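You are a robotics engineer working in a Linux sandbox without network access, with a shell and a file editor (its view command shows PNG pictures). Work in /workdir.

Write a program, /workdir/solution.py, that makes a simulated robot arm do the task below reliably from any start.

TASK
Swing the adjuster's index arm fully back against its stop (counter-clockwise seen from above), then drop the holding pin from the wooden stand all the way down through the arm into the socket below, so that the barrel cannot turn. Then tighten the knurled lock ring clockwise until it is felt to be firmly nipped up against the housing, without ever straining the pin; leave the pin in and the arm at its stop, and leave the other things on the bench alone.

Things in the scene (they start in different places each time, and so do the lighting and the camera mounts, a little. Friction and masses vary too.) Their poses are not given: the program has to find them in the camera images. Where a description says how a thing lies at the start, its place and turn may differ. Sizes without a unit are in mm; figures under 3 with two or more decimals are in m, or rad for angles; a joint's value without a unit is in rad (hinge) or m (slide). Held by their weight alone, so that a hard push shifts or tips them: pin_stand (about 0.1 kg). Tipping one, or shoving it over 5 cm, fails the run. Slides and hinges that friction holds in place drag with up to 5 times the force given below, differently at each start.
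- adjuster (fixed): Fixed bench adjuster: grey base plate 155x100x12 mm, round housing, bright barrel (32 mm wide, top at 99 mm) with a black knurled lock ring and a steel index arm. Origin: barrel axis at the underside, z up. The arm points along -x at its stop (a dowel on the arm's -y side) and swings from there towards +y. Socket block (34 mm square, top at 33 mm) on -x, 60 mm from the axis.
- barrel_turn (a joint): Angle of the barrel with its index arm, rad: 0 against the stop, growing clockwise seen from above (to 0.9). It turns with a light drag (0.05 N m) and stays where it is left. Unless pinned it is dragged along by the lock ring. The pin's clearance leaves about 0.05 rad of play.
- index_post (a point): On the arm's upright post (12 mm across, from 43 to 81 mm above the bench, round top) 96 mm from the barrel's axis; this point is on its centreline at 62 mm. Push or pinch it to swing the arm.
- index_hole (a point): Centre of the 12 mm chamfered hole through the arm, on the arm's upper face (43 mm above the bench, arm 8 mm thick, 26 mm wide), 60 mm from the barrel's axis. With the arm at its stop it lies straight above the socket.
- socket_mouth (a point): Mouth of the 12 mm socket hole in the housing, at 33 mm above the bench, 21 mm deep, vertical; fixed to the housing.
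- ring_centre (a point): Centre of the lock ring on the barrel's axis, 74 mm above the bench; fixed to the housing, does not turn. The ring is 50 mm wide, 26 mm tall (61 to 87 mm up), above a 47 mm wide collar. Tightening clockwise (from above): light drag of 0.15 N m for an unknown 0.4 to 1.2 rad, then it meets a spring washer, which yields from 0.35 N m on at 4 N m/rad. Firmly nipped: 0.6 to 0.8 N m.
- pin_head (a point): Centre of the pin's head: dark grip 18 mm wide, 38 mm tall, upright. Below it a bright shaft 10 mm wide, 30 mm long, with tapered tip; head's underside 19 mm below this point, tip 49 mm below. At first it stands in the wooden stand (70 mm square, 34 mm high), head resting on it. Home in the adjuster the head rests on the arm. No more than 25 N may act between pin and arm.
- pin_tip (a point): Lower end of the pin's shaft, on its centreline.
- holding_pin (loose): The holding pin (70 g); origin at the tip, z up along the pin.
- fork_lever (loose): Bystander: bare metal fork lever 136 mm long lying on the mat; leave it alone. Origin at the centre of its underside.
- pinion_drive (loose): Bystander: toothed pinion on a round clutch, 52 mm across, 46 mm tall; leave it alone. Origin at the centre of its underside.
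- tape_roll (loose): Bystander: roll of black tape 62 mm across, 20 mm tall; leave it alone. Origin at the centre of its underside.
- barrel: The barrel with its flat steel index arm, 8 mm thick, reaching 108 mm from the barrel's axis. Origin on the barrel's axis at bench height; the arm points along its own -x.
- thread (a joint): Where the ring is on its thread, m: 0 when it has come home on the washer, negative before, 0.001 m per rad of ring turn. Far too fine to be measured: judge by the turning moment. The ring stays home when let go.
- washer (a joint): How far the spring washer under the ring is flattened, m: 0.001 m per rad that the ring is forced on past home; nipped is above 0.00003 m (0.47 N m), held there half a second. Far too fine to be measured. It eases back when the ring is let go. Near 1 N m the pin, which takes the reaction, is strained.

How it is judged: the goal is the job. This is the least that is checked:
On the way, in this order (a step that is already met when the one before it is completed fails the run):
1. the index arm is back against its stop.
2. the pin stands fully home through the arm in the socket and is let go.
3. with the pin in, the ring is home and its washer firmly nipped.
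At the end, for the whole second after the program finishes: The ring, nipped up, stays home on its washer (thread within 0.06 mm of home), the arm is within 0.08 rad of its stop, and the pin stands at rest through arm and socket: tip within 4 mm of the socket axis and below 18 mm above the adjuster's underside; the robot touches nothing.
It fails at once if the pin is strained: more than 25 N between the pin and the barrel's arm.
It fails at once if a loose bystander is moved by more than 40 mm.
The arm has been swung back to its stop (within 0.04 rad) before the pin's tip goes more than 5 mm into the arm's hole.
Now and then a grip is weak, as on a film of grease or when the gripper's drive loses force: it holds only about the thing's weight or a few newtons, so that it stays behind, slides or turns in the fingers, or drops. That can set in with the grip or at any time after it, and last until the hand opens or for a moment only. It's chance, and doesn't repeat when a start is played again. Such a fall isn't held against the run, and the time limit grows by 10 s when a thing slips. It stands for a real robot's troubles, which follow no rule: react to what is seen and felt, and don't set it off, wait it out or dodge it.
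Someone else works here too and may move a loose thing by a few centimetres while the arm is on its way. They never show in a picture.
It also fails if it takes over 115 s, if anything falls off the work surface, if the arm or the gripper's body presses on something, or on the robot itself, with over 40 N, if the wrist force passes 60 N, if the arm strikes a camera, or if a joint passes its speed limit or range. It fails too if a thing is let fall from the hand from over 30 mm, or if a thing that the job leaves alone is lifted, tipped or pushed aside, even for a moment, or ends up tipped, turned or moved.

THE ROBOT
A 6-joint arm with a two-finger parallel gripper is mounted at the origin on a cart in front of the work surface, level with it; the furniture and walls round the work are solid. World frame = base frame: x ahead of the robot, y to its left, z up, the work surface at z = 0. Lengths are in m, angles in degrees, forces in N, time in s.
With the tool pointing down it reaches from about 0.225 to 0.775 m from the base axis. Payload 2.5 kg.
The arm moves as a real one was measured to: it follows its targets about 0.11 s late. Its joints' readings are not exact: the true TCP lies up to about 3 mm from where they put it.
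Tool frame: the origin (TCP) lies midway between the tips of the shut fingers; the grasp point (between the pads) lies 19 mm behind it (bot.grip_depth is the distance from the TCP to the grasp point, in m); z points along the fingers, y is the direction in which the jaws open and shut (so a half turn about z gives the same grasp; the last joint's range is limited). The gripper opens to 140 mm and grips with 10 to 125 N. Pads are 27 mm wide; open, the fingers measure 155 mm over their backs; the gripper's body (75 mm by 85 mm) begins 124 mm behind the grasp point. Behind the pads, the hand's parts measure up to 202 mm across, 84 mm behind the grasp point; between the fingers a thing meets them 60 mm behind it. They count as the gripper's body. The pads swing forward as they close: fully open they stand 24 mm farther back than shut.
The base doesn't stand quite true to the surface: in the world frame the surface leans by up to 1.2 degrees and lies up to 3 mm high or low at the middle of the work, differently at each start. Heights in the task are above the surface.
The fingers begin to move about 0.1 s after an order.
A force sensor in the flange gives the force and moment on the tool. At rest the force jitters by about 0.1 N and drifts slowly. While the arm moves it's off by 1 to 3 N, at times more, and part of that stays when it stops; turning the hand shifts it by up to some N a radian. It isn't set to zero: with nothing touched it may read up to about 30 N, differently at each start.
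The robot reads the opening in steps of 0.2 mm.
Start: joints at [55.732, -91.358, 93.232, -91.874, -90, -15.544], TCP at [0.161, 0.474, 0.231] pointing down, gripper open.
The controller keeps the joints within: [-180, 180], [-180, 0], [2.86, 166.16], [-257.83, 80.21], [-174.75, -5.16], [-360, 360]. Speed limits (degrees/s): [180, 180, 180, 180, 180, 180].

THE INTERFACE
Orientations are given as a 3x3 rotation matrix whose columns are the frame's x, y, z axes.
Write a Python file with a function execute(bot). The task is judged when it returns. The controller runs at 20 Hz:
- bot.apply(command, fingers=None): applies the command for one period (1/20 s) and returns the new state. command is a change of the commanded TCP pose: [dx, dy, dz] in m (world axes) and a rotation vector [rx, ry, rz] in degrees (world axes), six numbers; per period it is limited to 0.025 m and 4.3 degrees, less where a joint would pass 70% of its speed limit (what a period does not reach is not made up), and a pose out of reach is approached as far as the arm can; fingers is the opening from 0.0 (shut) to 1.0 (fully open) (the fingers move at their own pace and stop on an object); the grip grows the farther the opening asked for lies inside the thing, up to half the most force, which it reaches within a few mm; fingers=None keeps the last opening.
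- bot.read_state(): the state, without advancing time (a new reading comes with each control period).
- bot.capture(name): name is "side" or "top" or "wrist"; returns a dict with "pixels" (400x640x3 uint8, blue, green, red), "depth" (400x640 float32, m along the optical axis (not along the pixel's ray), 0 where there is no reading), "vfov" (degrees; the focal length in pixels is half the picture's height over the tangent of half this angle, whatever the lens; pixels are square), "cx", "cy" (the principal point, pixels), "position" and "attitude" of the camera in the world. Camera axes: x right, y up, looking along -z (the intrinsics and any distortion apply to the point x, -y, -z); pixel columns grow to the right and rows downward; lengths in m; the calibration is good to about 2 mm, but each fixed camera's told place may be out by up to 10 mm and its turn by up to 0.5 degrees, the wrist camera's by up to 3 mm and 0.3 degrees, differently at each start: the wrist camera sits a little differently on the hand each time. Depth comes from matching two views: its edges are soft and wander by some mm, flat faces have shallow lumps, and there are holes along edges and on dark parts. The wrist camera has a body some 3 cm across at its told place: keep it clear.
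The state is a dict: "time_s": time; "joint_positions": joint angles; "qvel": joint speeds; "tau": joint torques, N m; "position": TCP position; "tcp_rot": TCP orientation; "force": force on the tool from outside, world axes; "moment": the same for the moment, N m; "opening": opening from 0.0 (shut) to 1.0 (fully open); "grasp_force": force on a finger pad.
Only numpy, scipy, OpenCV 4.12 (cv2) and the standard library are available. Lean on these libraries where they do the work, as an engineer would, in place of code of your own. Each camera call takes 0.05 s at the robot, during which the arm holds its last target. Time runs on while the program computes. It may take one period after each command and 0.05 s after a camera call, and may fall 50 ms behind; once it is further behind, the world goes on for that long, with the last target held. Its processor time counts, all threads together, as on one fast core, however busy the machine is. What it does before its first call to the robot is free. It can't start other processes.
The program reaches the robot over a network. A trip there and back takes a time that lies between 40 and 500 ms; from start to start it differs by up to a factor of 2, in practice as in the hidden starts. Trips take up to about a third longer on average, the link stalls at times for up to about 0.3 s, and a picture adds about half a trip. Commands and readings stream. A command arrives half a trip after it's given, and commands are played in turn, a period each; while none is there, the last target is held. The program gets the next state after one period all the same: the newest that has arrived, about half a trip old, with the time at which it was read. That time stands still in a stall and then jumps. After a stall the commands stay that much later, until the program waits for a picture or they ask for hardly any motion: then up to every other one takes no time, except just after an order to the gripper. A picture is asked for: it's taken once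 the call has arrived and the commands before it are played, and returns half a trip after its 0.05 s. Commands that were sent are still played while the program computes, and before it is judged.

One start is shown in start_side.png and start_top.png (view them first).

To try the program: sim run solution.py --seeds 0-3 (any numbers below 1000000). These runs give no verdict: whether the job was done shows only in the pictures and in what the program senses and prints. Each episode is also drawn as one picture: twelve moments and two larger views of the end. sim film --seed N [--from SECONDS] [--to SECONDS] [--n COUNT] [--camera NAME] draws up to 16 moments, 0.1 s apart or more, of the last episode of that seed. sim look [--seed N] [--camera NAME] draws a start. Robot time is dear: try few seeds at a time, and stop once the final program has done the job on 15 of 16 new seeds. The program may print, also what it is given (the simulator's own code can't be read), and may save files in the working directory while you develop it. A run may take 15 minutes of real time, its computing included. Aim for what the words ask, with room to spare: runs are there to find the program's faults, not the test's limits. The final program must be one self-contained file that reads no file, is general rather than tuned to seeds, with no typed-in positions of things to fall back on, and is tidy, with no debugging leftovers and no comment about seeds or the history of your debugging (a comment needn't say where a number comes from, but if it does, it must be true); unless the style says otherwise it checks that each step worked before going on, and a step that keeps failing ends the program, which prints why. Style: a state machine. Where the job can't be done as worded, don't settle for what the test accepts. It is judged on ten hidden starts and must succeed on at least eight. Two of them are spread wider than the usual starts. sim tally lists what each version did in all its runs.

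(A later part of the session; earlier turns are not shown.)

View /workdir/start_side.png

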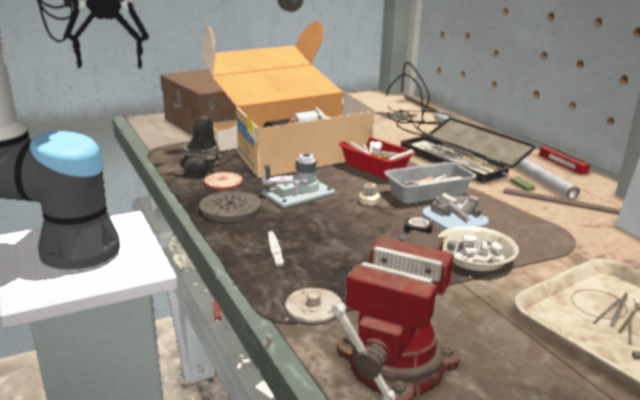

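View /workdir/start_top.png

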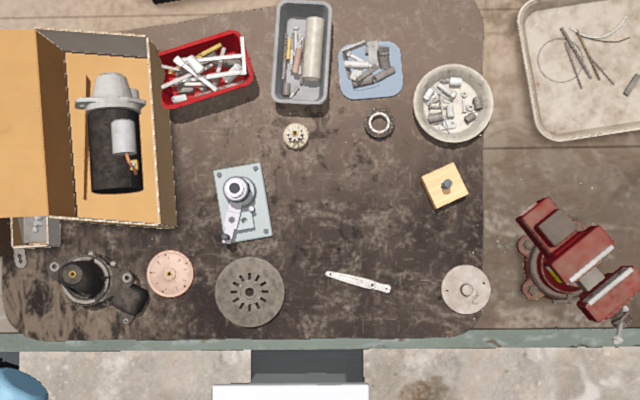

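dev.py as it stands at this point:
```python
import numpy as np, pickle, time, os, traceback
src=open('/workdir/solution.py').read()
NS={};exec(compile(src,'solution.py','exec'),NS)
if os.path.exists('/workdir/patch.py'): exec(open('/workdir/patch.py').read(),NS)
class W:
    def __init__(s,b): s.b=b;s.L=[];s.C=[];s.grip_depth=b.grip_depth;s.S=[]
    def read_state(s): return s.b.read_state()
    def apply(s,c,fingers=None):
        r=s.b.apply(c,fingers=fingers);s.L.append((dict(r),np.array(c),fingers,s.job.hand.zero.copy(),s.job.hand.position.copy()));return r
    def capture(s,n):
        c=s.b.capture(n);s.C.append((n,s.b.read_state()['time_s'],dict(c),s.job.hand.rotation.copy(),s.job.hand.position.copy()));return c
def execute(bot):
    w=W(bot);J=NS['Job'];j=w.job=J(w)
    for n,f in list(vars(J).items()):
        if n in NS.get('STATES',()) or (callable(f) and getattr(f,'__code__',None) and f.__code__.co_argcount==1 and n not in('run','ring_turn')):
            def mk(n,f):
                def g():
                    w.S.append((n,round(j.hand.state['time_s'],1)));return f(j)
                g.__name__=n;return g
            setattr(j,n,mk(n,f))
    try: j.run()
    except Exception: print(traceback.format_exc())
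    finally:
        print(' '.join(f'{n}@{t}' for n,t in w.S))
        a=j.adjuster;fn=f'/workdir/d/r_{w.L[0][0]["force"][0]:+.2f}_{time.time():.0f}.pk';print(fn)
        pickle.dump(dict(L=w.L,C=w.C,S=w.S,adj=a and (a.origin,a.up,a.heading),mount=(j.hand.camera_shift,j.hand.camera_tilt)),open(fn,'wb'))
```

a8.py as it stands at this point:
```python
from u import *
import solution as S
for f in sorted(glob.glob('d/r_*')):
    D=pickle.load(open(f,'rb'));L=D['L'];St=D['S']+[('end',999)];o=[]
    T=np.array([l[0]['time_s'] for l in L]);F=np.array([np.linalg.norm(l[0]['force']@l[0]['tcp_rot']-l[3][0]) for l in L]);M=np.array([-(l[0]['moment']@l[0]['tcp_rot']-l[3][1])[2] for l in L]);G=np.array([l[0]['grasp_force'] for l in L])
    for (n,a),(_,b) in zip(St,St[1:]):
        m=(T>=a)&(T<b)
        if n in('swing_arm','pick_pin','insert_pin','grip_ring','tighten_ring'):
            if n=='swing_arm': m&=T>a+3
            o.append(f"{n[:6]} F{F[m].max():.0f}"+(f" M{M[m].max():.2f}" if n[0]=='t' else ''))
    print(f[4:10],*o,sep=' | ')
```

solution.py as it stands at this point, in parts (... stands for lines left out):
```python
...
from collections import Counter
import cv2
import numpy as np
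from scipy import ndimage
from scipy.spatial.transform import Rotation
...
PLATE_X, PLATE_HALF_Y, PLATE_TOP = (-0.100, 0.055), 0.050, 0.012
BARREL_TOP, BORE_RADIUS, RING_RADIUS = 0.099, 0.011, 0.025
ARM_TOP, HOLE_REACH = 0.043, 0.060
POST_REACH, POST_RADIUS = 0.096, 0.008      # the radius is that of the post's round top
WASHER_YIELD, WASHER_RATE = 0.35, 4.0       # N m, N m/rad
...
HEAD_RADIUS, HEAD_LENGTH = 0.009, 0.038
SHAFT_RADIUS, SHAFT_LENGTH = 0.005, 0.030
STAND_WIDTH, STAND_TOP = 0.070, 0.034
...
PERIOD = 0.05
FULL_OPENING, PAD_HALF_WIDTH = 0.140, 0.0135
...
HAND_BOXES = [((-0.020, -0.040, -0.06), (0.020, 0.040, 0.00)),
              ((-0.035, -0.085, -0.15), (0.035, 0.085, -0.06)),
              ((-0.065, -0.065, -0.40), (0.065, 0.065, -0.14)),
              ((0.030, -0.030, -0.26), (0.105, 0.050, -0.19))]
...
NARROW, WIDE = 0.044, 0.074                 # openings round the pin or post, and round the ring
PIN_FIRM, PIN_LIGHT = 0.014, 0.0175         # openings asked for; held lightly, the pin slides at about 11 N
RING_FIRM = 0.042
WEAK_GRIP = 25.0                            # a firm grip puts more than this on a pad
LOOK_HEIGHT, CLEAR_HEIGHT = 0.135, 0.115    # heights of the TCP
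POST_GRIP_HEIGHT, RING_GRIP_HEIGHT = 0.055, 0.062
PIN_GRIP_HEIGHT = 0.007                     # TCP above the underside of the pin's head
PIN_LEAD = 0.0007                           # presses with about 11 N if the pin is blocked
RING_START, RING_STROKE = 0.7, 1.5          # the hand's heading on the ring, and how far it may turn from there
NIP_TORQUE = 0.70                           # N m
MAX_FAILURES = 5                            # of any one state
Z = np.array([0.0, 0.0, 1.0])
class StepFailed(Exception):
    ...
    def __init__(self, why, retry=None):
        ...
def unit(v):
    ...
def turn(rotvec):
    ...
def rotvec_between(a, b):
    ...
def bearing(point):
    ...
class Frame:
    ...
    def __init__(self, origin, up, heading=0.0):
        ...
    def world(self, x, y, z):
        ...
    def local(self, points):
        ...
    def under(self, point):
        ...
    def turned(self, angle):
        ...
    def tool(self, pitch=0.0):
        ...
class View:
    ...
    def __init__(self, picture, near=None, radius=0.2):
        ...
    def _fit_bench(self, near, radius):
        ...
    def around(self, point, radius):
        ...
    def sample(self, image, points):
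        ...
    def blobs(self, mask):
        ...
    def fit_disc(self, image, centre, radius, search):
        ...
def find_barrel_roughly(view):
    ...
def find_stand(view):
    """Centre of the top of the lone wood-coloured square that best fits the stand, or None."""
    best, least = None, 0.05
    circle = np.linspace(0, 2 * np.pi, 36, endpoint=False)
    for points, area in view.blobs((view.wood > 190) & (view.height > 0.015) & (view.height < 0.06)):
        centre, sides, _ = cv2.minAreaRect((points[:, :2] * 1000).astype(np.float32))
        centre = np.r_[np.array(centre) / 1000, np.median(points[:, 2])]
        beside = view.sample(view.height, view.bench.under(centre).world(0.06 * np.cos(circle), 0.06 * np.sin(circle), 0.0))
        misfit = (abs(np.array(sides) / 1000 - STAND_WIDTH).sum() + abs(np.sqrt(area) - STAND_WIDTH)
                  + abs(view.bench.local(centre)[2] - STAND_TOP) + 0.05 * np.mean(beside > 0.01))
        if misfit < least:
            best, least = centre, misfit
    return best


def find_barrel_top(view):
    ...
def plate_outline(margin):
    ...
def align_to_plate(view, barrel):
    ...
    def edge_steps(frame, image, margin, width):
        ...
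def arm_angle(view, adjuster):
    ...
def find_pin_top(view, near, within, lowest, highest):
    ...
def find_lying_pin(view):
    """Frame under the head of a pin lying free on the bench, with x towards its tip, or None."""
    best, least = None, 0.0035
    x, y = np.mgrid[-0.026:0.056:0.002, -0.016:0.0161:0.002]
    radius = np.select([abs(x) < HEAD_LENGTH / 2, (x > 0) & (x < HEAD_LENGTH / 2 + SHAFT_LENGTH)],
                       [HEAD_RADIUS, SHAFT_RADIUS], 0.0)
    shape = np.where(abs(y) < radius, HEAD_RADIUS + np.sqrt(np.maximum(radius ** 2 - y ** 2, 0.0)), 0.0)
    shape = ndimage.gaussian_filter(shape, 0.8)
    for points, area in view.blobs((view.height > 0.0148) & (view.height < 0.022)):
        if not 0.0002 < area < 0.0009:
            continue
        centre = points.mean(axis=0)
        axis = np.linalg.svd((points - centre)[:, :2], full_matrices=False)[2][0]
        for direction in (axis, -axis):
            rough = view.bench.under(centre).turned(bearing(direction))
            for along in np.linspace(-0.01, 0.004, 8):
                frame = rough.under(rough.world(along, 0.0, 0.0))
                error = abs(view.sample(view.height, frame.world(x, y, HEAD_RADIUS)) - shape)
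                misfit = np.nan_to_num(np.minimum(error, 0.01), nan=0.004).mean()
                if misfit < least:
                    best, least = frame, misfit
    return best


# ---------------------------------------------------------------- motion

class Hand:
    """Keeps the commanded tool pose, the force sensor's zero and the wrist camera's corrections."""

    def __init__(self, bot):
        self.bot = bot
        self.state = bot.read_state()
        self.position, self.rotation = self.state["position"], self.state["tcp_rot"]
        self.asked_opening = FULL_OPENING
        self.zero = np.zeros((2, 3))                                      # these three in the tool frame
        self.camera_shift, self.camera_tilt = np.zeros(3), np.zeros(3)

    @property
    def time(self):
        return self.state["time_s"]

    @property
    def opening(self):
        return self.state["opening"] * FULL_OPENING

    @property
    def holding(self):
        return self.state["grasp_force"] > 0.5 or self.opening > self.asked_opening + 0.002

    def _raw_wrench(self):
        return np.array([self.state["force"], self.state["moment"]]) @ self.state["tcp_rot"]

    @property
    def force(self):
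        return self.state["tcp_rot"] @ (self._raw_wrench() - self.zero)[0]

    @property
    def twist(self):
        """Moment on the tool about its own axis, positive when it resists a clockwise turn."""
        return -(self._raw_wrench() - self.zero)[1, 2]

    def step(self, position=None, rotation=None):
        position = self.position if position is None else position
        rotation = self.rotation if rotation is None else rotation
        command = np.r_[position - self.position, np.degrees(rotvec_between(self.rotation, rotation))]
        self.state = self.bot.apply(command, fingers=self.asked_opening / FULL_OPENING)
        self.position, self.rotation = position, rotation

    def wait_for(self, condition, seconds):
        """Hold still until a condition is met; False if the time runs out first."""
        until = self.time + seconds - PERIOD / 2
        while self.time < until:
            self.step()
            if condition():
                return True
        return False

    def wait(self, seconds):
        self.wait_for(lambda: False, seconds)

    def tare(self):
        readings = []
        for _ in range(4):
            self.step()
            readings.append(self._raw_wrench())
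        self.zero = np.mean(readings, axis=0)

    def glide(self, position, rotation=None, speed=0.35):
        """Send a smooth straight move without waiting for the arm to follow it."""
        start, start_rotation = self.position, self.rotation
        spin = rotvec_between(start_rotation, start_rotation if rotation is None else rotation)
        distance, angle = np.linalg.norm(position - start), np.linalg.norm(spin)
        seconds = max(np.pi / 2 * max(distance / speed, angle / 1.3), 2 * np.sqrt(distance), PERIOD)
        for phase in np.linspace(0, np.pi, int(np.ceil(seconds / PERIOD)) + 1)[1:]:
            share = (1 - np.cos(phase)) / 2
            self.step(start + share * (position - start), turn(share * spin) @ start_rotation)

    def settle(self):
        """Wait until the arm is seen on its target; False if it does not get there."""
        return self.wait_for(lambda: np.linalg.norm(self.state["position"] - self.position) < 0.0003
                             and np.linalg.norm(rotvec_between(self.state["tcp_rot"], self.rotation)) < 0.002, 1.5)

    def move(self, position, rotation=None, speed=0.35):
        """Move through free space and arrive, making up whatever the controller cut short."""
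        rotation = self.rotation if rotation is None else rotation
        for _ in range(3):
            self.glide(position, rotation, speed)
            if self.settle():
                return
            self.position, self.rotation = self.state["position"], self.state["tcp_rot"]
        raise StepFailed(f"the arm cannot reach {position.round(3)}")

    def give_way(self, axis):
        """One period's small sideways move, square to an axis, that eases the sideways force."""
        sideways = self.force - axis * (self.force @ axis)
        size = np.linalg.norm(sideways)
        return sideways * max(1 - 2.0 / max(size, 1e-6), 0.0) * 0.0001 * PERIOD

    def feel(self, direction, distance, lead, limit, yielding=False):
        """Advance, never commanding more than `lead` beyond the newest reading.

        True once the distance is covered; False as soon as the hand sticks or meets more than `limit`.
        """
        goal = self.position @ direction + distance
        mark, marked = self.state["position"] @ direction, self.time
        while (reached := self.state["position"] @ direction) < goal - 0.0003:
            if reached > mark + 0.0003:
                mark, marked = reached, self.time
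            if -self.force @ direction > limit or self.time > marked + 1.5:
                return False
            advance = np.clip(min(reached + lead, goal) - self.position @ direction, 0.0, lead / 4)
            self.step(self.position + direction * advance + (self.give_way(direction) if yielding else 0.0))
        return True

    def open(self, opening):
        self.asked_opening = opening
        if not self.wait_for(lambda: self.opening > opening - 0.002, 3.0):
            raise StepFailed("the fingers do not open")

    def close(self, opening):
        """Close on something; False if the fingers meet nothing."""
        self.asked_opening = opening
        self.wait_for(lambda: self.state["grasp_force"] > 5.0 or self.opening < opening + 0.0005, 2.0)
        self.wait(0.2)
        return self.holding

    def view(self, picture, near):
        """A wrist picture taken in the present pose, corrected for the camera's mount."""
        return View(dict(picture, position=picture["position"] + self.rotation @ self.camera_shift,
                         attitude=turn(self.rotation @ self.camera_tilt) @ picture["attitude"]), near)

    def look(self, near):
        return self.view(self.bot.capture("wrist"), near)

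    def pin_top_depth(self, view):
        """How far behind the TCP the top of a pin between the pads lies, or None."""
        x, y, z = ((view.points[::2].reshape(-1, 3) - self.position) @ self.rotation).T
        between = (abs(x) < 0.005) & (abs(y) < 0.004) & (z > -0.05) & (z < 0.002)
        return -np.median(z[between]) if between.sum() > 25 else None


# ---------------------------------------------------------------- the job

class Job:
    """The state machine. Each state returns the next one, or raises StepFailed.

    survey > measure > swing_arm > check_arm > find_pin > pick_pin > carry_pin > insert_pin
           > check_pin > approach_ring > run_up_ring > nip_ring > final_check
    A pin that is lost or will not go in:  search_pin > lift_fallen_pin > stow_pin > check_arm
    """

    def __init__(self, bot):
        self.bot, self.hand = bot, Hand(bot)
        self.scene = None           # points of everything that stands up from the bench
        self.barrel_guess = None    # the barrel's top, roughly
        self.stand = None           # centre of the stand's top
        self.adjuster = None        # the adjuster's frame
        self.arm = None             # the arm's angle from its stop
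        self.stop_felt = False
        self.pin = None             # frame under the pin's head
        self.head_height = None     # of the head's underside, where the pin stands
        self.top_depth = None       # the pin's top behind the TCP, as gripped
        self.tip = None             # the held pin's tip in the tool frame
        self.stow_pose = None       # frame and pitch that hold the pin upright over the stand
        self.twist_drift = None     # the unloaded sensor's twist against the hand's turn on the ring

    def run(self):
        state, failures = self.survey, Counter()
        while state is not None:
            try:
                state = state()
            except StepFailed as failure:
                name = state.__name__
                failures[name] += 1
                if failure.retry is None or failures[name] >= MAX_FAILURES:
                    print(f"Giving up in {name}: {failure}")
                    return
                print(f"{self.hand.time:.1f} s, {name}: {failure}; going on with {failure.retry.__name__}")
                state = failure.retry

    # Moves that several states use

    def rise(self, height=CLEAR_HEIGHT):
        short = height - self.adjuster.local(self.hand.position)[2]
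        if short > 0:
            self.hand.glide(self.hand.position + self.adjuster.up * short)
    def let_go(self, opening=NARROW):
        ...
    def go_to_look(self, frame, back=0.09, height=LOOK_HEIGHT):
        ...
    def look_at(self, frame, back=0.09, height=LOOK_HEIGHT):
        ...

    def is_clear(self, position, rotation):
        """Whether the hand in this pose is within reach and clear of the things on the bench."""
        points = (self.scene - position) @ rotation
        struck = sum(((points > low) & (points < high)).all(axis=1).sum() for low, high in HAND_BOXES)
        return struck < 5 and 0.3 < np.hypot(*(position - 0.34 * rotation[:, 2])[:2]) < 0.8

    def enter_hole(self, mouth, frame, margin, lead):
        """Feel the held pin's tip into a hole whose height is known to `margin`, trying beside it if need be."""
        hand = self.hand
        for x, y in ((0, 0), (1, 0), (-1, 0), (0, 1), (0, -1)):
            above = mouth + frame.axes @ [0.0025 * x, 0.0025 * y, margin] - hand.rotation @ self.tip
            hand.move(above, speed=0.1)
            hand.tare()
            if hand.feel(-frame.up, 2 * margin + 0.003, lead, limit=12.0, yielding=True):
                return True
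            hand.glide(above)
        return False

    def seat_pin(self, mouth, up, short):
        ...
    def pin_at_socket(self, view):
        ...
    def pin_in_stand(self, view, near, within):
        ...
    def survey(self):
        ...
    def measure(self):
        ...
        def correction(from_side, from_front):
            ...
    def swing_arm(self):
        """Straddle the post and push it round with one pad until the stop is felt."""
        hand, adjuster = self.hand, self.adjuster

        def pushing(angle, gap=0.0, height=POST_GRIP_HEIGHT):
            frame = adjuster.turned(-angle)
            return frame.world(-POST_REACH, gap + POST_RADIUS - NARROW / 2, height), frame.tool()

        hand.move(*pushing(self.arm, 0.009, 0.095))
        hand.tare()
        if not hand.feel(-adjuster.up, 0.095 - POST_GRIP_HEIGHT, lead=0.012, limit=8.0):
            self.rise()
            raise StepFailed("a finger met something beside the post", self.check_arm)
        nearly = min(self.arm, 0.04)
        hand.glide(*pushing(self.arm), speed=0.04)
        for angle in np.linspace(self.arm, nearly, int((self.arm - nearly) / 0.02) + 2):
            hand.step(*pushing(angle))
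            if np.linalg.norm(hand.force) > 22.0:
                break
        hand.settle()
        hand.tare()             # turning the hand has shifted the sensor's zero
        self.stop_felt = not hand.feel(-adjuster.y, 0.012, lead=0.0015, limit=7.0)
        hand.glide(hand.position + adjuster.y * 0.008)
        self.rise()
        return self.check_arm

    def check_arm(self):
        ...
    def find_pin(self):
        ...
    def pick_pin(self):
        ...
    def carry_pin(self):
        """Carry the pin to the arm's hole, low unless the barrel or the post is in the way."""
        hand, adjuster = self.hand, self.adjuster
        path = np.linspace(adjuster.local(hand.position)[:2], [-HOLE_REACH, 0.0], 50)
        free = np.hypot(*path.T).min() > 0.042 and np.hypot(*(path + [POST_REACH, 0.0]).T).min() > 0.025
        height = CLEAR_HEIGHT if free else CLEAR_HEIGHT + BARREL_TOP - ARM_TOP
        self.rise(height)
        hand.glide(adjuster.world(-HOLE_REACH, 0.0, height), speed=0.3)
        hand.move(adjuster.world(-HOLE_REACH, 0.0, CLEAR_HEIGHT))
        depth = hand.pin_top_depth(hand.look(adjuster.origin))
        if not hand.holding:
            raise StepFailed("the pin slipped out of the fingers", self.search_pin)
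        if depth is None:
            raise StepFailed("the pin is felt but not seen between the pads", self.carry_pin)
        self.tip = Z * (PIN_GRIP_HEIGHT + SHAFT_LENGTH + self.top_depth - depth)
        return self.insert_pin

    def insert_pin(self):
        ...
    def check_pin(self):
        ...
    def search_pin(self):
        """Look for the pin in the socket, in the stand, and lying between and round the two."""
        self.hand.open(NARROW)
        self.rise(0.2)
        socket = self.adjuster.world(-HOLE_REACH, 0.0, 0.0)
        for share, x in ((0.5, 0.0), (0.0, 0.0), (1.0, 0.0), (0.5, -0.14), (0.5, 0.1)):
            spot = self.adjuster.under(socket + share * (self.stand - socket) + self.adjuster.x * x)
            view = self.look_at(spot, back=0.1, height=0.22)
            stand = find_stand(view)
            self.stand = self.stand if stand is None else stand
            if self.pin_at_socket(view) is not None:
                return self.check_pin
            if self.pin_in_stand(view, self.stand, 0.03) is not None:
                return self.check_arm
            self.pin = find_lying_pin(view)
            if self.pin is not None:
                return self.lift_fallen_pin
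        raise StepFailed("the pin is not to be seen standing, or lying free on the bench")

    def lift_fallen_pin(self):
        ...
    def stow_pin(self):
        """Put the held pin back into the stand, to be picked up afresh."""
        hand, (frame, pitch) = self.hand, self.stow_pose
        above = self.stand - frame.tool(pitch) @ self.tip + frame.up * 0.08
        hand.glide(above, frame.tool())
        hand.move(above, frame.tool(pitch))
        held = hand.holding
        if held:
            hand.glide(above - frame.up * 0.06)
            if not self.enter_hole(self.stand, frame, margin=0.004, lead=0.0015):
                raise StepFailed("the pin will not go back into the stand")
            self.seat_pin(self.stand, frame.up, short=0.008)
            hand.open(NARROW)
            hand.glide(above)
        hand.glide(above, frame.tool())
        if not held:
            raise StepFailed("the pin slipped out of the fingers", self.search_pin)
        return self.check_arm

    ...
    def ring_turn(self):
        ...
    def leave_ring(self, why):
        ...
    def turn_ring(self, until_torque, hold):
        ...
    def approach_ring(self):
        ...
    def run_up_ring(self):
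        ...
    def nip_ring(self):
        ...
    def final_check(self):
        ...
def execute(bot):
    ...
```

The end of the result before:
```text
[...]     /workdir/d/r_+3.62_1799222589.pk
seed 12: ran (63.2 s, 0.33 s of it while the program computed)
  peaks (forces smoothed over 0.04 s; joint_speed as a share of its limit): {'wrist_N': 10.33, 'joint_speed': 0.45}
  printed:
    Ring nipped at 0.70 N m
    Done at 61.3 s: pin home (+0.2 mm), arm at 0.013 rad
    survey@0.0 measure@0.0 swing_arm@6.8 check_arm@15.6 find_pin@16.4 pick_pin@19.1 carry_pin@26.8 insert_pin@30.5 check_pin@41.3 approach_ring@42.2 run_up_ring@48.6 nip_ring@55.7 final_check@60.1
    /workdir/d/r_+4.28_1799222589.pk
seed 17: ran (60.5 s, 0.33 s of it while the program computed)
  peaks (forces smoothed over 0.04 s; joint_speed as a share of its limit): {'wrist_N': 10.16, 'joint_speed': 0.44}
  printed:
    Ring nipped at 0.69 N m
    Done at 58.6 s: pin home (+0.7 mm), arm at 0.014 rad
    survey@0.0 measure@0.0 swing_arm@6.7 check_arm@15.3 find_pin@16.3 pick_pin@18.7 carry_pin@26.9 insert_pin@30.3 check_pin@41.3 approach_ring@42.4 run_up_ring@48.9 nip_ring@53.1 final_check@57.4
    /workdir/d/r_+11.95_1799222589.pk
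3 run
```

```bash
cd /workdir; python3 - <<'E'
s=open('solution.py').read()
def R(a,b,n=1):
    global s
    assert s.count(a)==n,(a,s.count(a));s=s.replace(a,b)
R("max(1 - 2.0 / max(size, 1e-6), 0.0) * 0.0001 * PERIOD","max(1 - 1.5 / max(size, 1e-6), 0.0) * 0.0003 * PERIOD")
R('''            if hand.feel(-frame.up, 2 * margin + 0.003, lead, limit=12.0, yielding=True):
                return True
''','''            self.check_pin_held()
            entered = hand.feel(-frame.up, 2 * margin + 0.003, lead, limit=12.0, yielding=True)
            self.check_pin_held()
            if entered:
                return True
''')
R('''    def enter_hole(''','''    def check_pin_held(self):
        if not self.hand.holding:
            raise StepFailed("the pin slipped out of the fingers", self.search_pin)

    def enter_hole(''')
R('''        if not hand.holding:
            raise StepFailed("the pin slipped out of the fingers", self.search_pin)
        if depth is None:''','''        self.check_pin_held()
        if depth is None:''')
i=s.index("        held = hand.holding\n");j=s.index("        return self.check_arm",i)
s=s[:i]+'''        self.check_pin_held()
        hand.glide(above - frame.up * 0.06)
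        if not self.enter_hole(self.stand, frame, margin=0.004, lead=0.0015):
            raise StepFailed("the pin will not go back into the stand")
        self.seat_pin(self.stand, frame.up, short=0.008)
        hand.open(NARROW)
        hand.glide(above)
        hand.glide(above, frame.tool())
'''+s[j:]
R('''        beside = view.sample(view.height, view.bench.under(centre).world(0.06 * np.cos(circle), 0.06 * np.sin(circle), 0.0))
''','''        beside = view.sample(view.height, view.bench.under(centre).world(*circle, 0.0))
''')
R('''    circle = np.linspace(0, 2 * np.pi, 36, endpoint=False)
''','''    angles = np.radians(np.arange(0, 360, 10))
    circle = 0.06 * np.cos(angles), 0.06 * np.sin(angles)
''')
R("    # Moves that several states use","    # Shared by several states")
R("        self.zero = np.zeros((2, 3))                                      # these three in the tool frame\n        self.camera_shift, self.camera_tilt = np.zeros(3), np.zeros(3)\n","        self.zero = np.zeros((2, 3))                                      # force and moment, tool frame\n        self.camera_shift, self.camera_tilt = np.zeros(3), np.zeros(3)    # tool frame\n")
R("        self.stop_felt = False\n","        self.stop_felt = False      # whether the last push on the post ended against the stop\n")
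open('solution.py','w').write(s)
E
sed -i "s/'ring_turn')/'ring_turn','check_pin_held')/" dev.py; awk 'length>120{print FILENAME": "FNR}' solution.py
cat > patch.py <<'E'
_ip=Job.insert_pin
def insert_pin(self):
    if not hasattr(self,'i'):
        self.i=1;o=[0.002,0,0] if self.adjuster.heading>0 else [0,-0.002,0];print('offset',o);self.tip=self.tip+o
    return _ip(self)
Job.insert_pin=insert_pin
E
rm d/r_*; sim run dev.py --seeds 1,12 | grep -v drawn; cp patch_drop.py patch.py;  sim run dev.py --seeds 15-16 | grep -v drawn; rm patch.py; sed -i "s/'grip_ring','tighten_ring'/'stow_pin'/" a8.py; python3 a8.py
```

```text
seed 1: ran (50.33 s, 0.33 s of it while the program computed)
  peaks (forces smoothed over 0.04 s; joint_speed as a share of its limit): {'wrist_N': 11.68, 'joint_speed': 0.45}
  printed:
    offset [0.002, 0, 0]
    Ring nipped at 0.69 N m
    Done at 48.6 s: pin home (+0.1 mm), arm at 0.011 rad
    survey@0.0 measure@0.0 swing_arm@6.3 check_arm@13.5 find_pin@14.2 pick_pin@15.7 carry_pin@21.9 insert_pin@24.0 check_pin@33.2 approach_ring@34.0 run_up_ring@39.5 nip_ring@43.8 final_check@47.6
    /workdir/d/r_+1.29_1799222673.pk
seed 12: ran (63.43 s, 0.38 s of it while the program computed)
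  peaks (forces smoothed over 0.04 s; joint_speed as a share of its limit): {'wrist_N': 10.78, 'joint_speed': 0.45}
  printed:
    offset [0, -0.002, 0]
    Ring nipped at 0.73 N m
    Done at 61.5 s: pin home (+0.5 mm), arm at 0.017 rad
    survey@0.0 measure@0.0 swing_arm@6.8 check_arm@15.5 find_pin@16.3 pick_pin@19.0 carry_pin@26.7 insert_pin@30.5 check_pin@41.9 approach_ring@42.8 run_up_ring@49.0 nip_ring@56.1 final_check@60.4
    /workdir/d/r_+4.29_1799222677.pk
2 run
seed 15: ran (88.55 s, 0.42 s of it while the program computed)
  peaks (forces smoothed over 0.04 s; joint_speed as a share of its limit): {'wrist_N': 18.83, 'joint_speed': 0.59}
  printed:
    27.9 s, carry_pin: the pin slipped out of the fingers; going on with search_pin
    Traceback (most recent call last):
      File "/workdir/dev.py", line 21, in execute
        try: j.run()
             ~~~~~^^
      File "solution.py", line 449, in run
        state = state()
      File "/workdir/dev.py", line 18, in g
        w.S.append((n,round(j.hand.state['time_s'],1)));return f(j)
                                                               ~^^^
      File "solution.py", line 839, in run_up_ring
        self.turn_ring(until_torque=0.28, hold=0.1)
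        ~~~~~~~~~~~~~~^^^^^^^^^^^^^^^^^^^^^^^^^^^^^
      File "solution.py", line 814, in turn_ring
        hand.step(rotation=start.turned(-sent).tool())
        ~~~~~~~~~^^^^^^^^^^^^^^^^^^^^^^^^^^^^^^^^^^^^^
    TypeError: step() got an unexpected keyword argument 'rotation'
    
    survey@0.0 measure@0.0 swing_arm@6.3 check_arm@15.5 find_pin@16.2 pick_pin@18.4 carry_pin@25.0 search_pin@27.9 lift_fallen_pin@30.5 stow_pin@45.5 check_arm@56.5 find_pin@58.5 pick_pin@60.6 carry_pin@67.3 insert_pin@70.3 check_pin@79.5 approach_ring@80.4 run_up_ring@86.2
    /workdir/d/r_-1.70_1799222748.pk
seed 16: ran (90.68 s, 0.57 s of it while the program computed)
  peaks (forces smoothed over 0.04 s; joint_speed as a share of its limit): {'wrist_N': 17.95, 'joint_speed': 0.46}
  printed:
    25.6 s, carry_pin: the pin slipped out of the fingers; going on with search_pin
    Traceback (most recent call last):
      File "/workdir/dev.py", line 21, in execute
        try: j.run()
             ~~~~~^^
      File "solution.py", line 449, in run
        state = state()
      File "/workdir/dev.py", line 18, in g
        w.S.append((n,round(j.hand.state['time_s'],1)));return f(j)
                                                               ~^^^
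      File "solution.py", line 839, in run_up_ring
        self.turn_ring(until_torque=0.28, hold=0.1)
        ~~~~~~~~~~~~~~^^^^^^^^^^^^^^^^^^^^^^^^^^^^^
      File "solution.py", line 814, in turn_ring
        hand.step(rotation=start.turned(-sent).tool())
        ~~~~~~~~~^^^^^^^^^^^^^^^^^^^^^^^^^^^^^^^^^^^^^
    TypeError: step() got an unexpected keyword argument 'rotation'
    
    survey@0.0 measure@0.0 swing_arm@6.6 check_arm@14.6 find_pin@15.3 pick_pin@16.9 carry_pin@23.4 search_pin@25.6 lift_fallen_pin@34.4 stow_pin@47.2 check_arm@60.8 find_pin@63.0 pick_pin@64.5 carry_pin@71.1 insert_pin@73.3 check_pin@81.8 approach_ring@82.7 run_up_ring@88.4
    /workdir/d/r_+5.79_1799222756.pk
2 run
+1.29_ | swing_ F12 | pick_p F2 | insert F3
+4.29_ | swing_ F9 | pick_p F5 | insert F5
+5.79_ | swing_ F9 | pick_p F7 | stow_p F10 | pick_p F5 | insert F2
-1.70_ | swing_ F10 | pick_p F8 | stow_p F11 | pick_p F6 | insert F2
```

```bash
cd /workdir; sim run solution.py --seeds 100-115 | grep -v "printed:"
```

```text
seed 100: ran (53.18 s, 0.22 s of it while the program computed)
  peaks (forces smoothed over 0.04 s; joint_speed as a share of its limit): {'wrist_N': 10.49, 'joint_speed': 0.45}
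    Ring nipped at 0.69 N m
    Done at 51.5 s: pin home (+0.5 mm), arm at 0.025 rad
seed 101: ran (57.72 s, 0.19 s of it while the program computed)
  peaks (forces smoothed over 0.04 s; joint_speed as a share of its limit): {'wrist_N': 10.43, 'joint_speed': 0.45}
    Ring nipped at 0.70 N m
    Done at 55.9 s: pin home (-0.4 mm), arm at 0.021 rad
seed 102: ran (58.5 s, 0.22 s of it while the program computed)
  peaks (forces smoothed over 0.04 s; joint_speed as a share of its limit): {'wrist_N': 9.76, 'joint_speed': 0.46}
    Ring nipped at 0.70 N m
    Done at 56.7 s: pin home (+0.2 mm), arm at 0.033 rad
seed 103: ran (59.49 s, 0.2 s of it while the program computed)
  peaks (forces smoothed over 0.04 s; joint_speed as a share of its limit): {'wrist_N': 11.6, 'joint_speed': 0.43}
    Ring nipped at 0.70 N m
    Done at 57.6 s: pin home (+0.8 mm), arm at 0.011 rad
seed 104: ran (59.21 s, 0.15 s of it while the program computed)
  peaks (forces smoothed over 0.04 s; joint_speed as a share of its limit): {'wrist_N': 11.04, 'joint_speed': 0.47}
    Ring nipped at 0.69 N m
    Done at 57.3 s: pin home (+0.2 mm), arm at 0.011 rad
seed 105: ran (72.08 s, 0.14 s of it while the program computed)
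  peaks (forces smoothed over 0.04 s; joint_speed as a share of its limit): {'wrist_N': 9.97, 'joint_speed': 0.44}
    30.2 s, pick_pin: the grip on the pin does not hold; going on with pick_pin
    Ring nipped at 0.71 N m
    Done at 70.2 s: pin home (+0.3 mm), arm at 0.028 rad
seed 106: ran (60.58 s, 0.14 s of it while the program computed)
  peaks (forces smoothed over 0.04 s; joint_speed as a share of its limit): {'wrist_N': 10.89, 'joint_speed': 0.46}
    Ring nipped at 0.69 N m
    Done at 58.7 s: pin home (+0.4 mm), arm at 0.017 rad
seed 107: ran (57.58 s, 0.2 s of it while the program computed)
  peaks (forces smoothed over 0.04 s; joint_speed as a share of its limit): {'wrist_N': 12.19, 'joint_speed': 0.44}
    Ring nipped at 0.73 N m
    Done at 55.9 s: pin home (+0.0 mm), arm at 0.017 rad
seed 108: ran (53.85 s, 0.23 s of it while the program computed)
  peaks (forces smoothed over 0.04 s; joint_speed as a share of its limit): {'wrist_N': 9.35, 'joint_speed': 0.44}
    Ring nipped at 0.70 N m
    Done at 52.2 s: pin home (+0.4 mm), arm at 0.011 rad
seed 109: ran (60.34 s, 0.23 s of it while the program computed)
  peaks (forces smoothed over 0.04 s; joint_speed as a share of its limit): {'wrist_N': 9.49, 'joint_speed': 0.46}
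    Ring nipped at 0.72 N m
    Done at 58.6 s: pin home (-0.2 mm), arm at 0.035 rad
seed 110: ran (54.68 s, 0.22 s of it while the program computed)
  peaks (forces smoothed over 0.04 s; joint_speed as a share of its limit): {'wrist_N': 10.67, 'joint_speed': 0.45}
    Ring nipped at 0.70 N m
    Done at 53.0 s: pin home (-0.1 mm), arm at 0.014 rad
seed 111: ran (51.68 s, 0.19 s of it while the program computed)
  peaks (forces smoothed over 0.04 s; joint_speed as a share of its limit): {'wrist_N': 9.89, 'joint_speed': 0.43}
    Ring nipped at 0.68 N m
    Done at 50.0 s: pin home (+0.2 mm), arm at 0.017 rad
seed 112: ran (61.58 s, 0.21 s of it while the program computed)
  peaks (forces smoothed over 0.04 s; joint_speed as a share of its limit): {'wrist_N': 11.84, 'joint_speed': 0.47}
    Ring nipped at 0.69 N m
    Done at 59.7 s: pin home (+0.4 mm), arm at 0.019 rad
seed 113: ran (70.73 s, 0.19 s of it while the program computed)
  peaks (forces smoothed over 0.04 s; joint_speed as a share of its limit): {'wrist_N': 10.87, 'joint_speed': 0.43}
    28.5 s, pick_pin: the grip on the pin does not hold; going on with pick_pin
    Ring nipped at 0.68 N m
    Done at 68.9 s: pin home (+0.2 mm), arm at 0.020 rad
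seed 114: ran (73.43 s, 0.21 s of it while the program computed)
  peaks (forces smoothed over 0.04 s; joint_speed as a share of its limit): {'wrist_N': 11.47, 'joint_speed': 0.44}
    30.7 s, pick_pin: the grip on the pin does not hold; going on with pick_pin
    Ring nipped at 0.69 N m
    Done at 71.6 s: pin home (-0.3 mm), arm at 0.007 rad
seed 115: ran (53.99 s, 0.21 s of it while the program computed)
  peaks (forces smoothed over 0.04 s; joint_speed as a share of its limit): {'wrist_N': 11.08, 'joint_speed': 0.47}
    Ring nipped at 0.70 N m
    Done at 52.3 s: pin home (+0.3 mm), arm at 0.016 rad
seed 100 drawn, picture: /workdir/pics/film_50_100.png
seed 101 drawn, picture: /workdir/pics/film_50_101.png
seed 102 drawn, picture: /workdir/pics/film_50_102.png
seed 103 drawn, picture: /workdir/pics/film_50_103.png
seed 104 drawn, picture: /workdir/pics/film_50_104.png
seed 105 drawn, picture: /workdir/pics/film_50_105.png
seed 106 drawn, picture: /workdir/pics/film_50_106.png
seed 107 drawn, picture: /workdir/pics/film_50_107.png
seed 108 drawn, picture: /workdir/pics/film_50_108.png
seed 109 drawn, picture: /workdir/pics/film_50_109.png
seed 110 drawn, picture: /workdir/pics/film_50_110.png
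seed 111 drawn, picture: /workdir/pics/film_50_111.png
seed 112 drawn, picture: /workdir/pics/film_50_112.png
seed 113 drawn, picture: /workdir/pics/film_50_113.png
seed 114 drawn, picture: /workdir/pics/film_50_114.png
seed 115 drawn, picture: /workdir/pics/film_50_115.png
16 run
```

```bash
cd /workdir; python3 -c "
import cv2,numpy as np
I=[cv2.imread(f'pics/film_50_{s}.png') for s in range(100,116)]
t=[np.hstack([i[675:985,170:400],cv2.resize(i[675:1075,720:1120],(310,310),interpolation=3)]) for i in I]
cv2.imwrite('m.png',np.vstack([np.hstack(t[r*4:r*4+4]) for r in range(4)]))"; sim tally | tail -15; grep -nE "DBG|seed|open\(['\"]" solution.py; sed -n 405,470p solution.py
```

View /workdir/m.png

```text
version 1, probe.py: 1 runs, on seeds 0; peak wrist force 0 N, highest fall 0 mm, largest shift of a thing to be left alone 0 mm
version 2, probe.py: 3 runs, on seeds 0-2; peak wrist force 2 N, highest fall 0 mm, largest shift of a thing to be left alone 0 mm
version 3, dev.py: 8 runs, on seeds 0-3; peak wrist force 39 N, highest fall 1 mm, largest shift of a thing to be left alone 0 mm
version 4, dev.py: 18 runs, on seeds 2-4,10-17; peak wrist force 27 N, highest fall 62 mm, largest shift of a thing to be left alone 3 mm
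version 5, dev.py: 4 runs, on seeds 1,12,15-16; peak wrist force 19 N, highest fall 53 mm, largest shift of a thing to be left alone 1 mm
version 6, solution.py as it stands: 16 runs, on seeds 100-115; peak wrist force 12 N, highest fall 1 mm, largest shift of a thing to be left alone 1 mm
    def view(self, picture, near):
        """A wrist picture taken in the present pose, corrected for the camera's mount."""
        return View(dict(picture, position=picture["position"] + self.rotation @ self.camera_shift,
                         attitude=turn(self.rotation @ self.camera_tilt) @ picture["attitude"]), near)

    def look(self, near):
        return self.view(self.bot.capture("wrist"), near)

    def pin_top_depth(self, view):
        """How far behind the TCP the top of a pin between the pads lies, or None."""
        x, y, z = ((view.points[::2].reshape(-1, 3) - self.position) @ self.rotation).T
        between = (abs(x) < 0.005) & (abs(y) < 0.004) & (z > -0.05) & (z < 0.002)
        return -np.median(z[between]) if between.sum() > 25 else None


# ---------------------------------------------------------------- the job

class Job:
    """The state machine. Each state returns the next one, or raises StepFailed.

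    survey > measure > swing_arm > check_arm > find_pin > pick_pin > carry_pin > insert_pin
           > check_pin > approach_ring > run_up_ring > nip_ring > final_check
    A pin that is lost or will not go in:  search_pin > lift_fallen_pin > stow_pin > check_arm
    """

    def __init__(self, bot):
        self.bot, self.hand = bot, Hand(bot)
        self.scene = None           # points of everything that stands up from the bench
        self.barrel_guess = None    # the barrel's top, roughly
        self.stand = None           # centre of the stand's top
        self.adjuster = None        # the adjuster's frame
        self.arm = None             # the arm's angle from its stop
        self.stop_felt = False      # whether the last push on the post ended against the stop
        self.pin = None             # frame under the pin's head
        self.head_height = None     # of the head's underside, where the pin stands
        self.top_depth = None       # the pin's top behind the TCP, as gripped
        self.tip = None             # the held pin's tip in the tool frame
        self.stow_pose = None       # frame and pitch that hold the pin upright over the stand
        self.twist_drift = None     # the unloaded sensor's twist against the hand's turn on the ring

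    def run(self):
        state, failures = self.survey, Counter()
        while state is not None:
            try:
                state = state()
            except StepFailed as failure:
                name = state.__name__
                failures[name] += 1
                if failure.retry is None or failures[name] >= MAX_FAILURES:
                    print(f"Giving up in {name}: {failure}")
                    return
                print(f"{self.hand.time:.1f} s, {name}: {failure}; going on with {failure.retry.__name__}")
                state = failure.retry

    # Shared by several states

    def rise(self, height=CLEAR_HEIGHT):
        short = height - self.adjuster.local(self.hand.position)[2]
        if short > 0:
            self.hand.glide(self.hand.position + self.adjuster.up * short)

    def let_go(self, opening=NARROW):
        self.hand.open(opening)
        self.rise()

    def go_to_look(self, frame, back=0.09, height=LOOK_HEIGHT):
```

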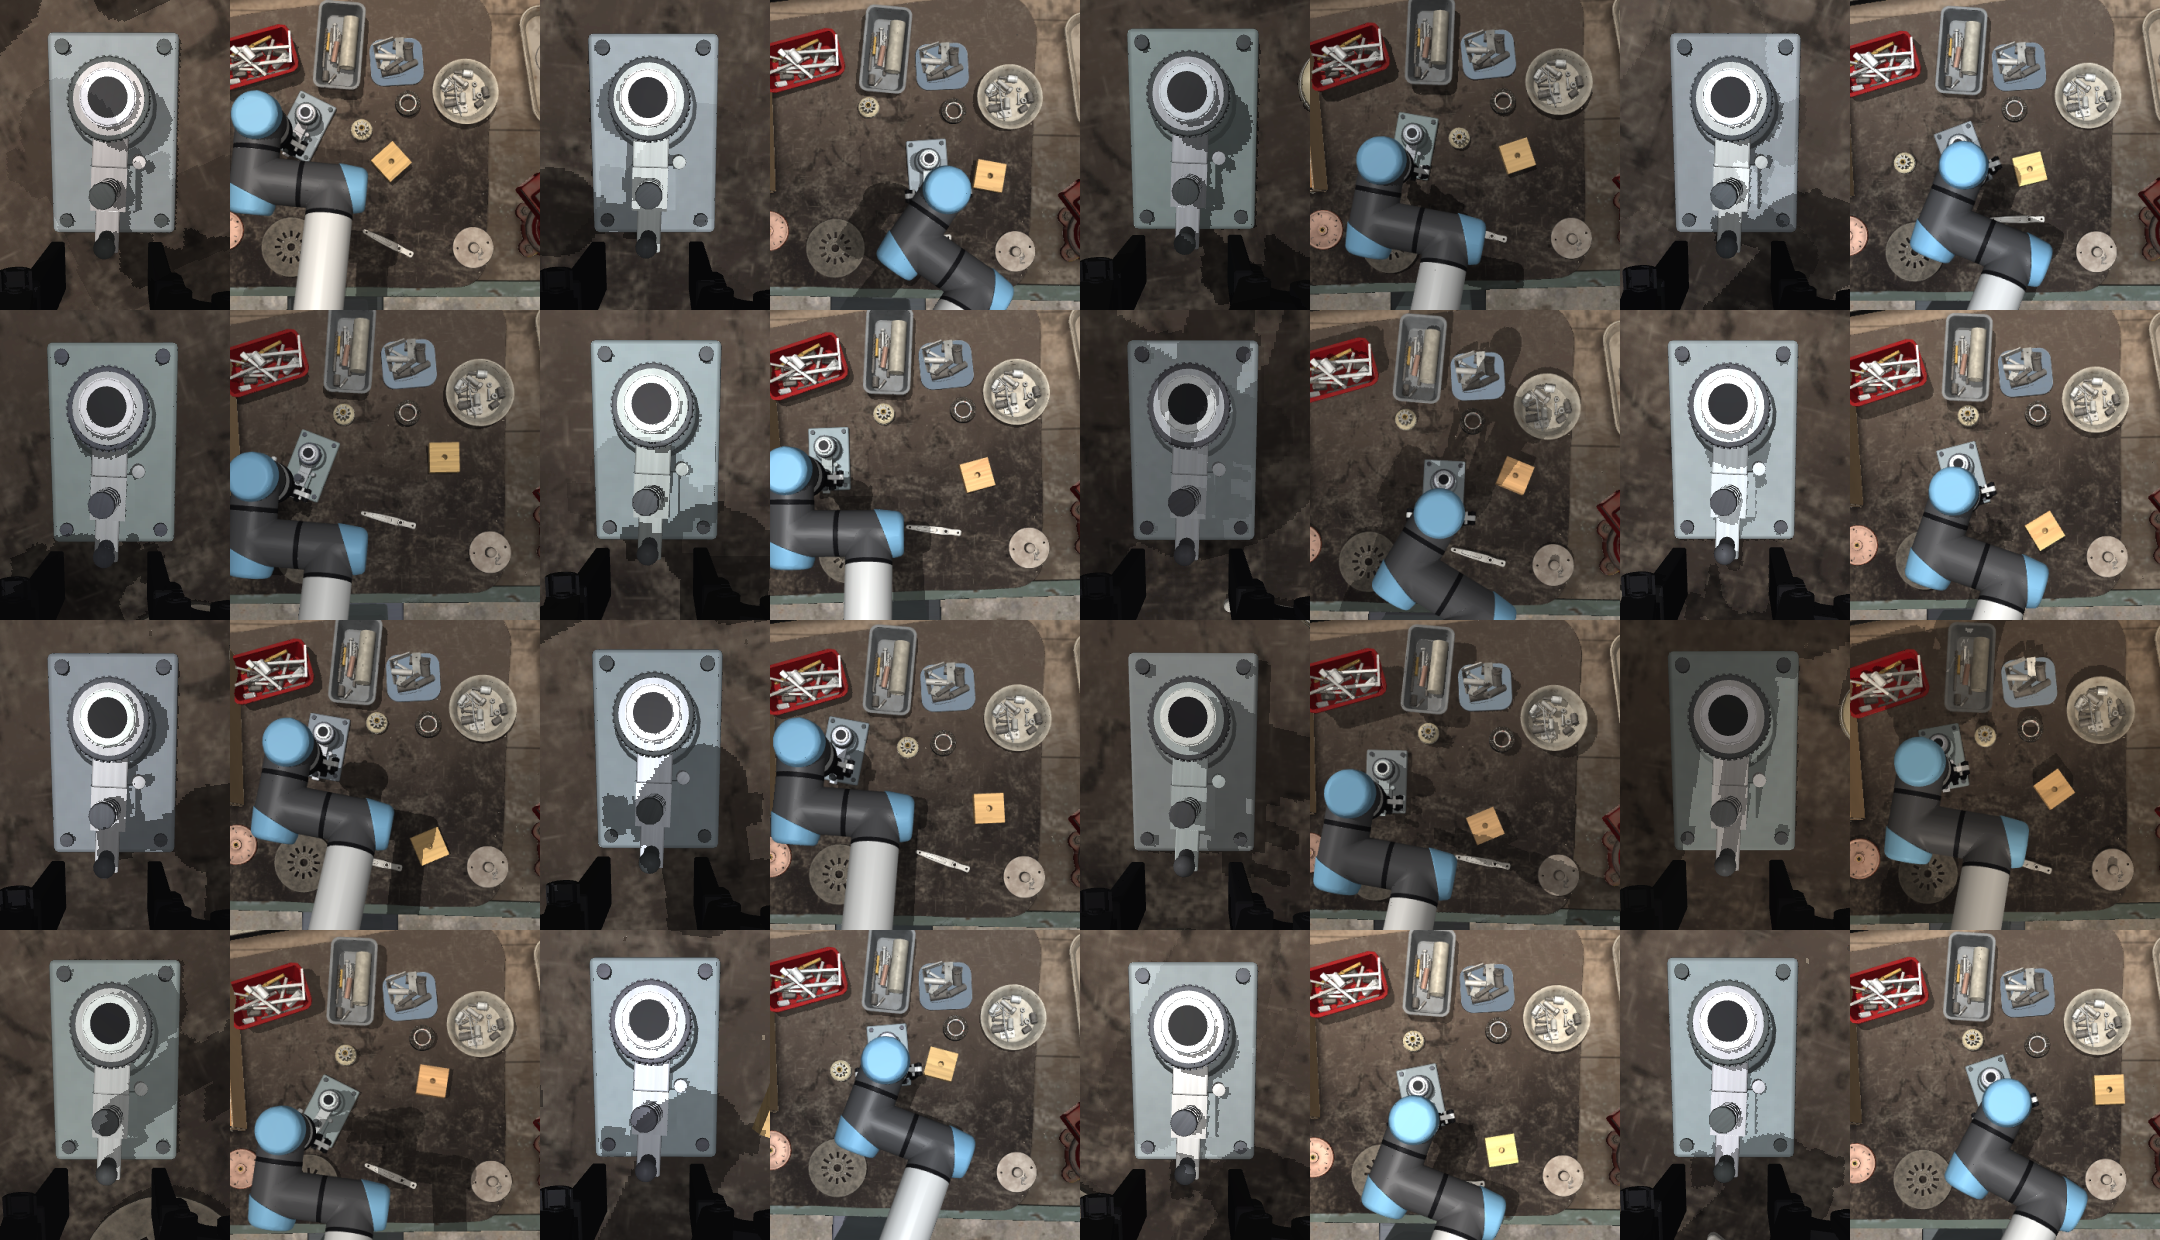

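```bash
cd /workdir; rm -rf a[0-9].py cs.py tr.py u.py probe.py dev.py patch_drop.py d m.png m2.png __pycache__; ls
```

```text
pics
solution.py
start_side.png
start_top.png
```

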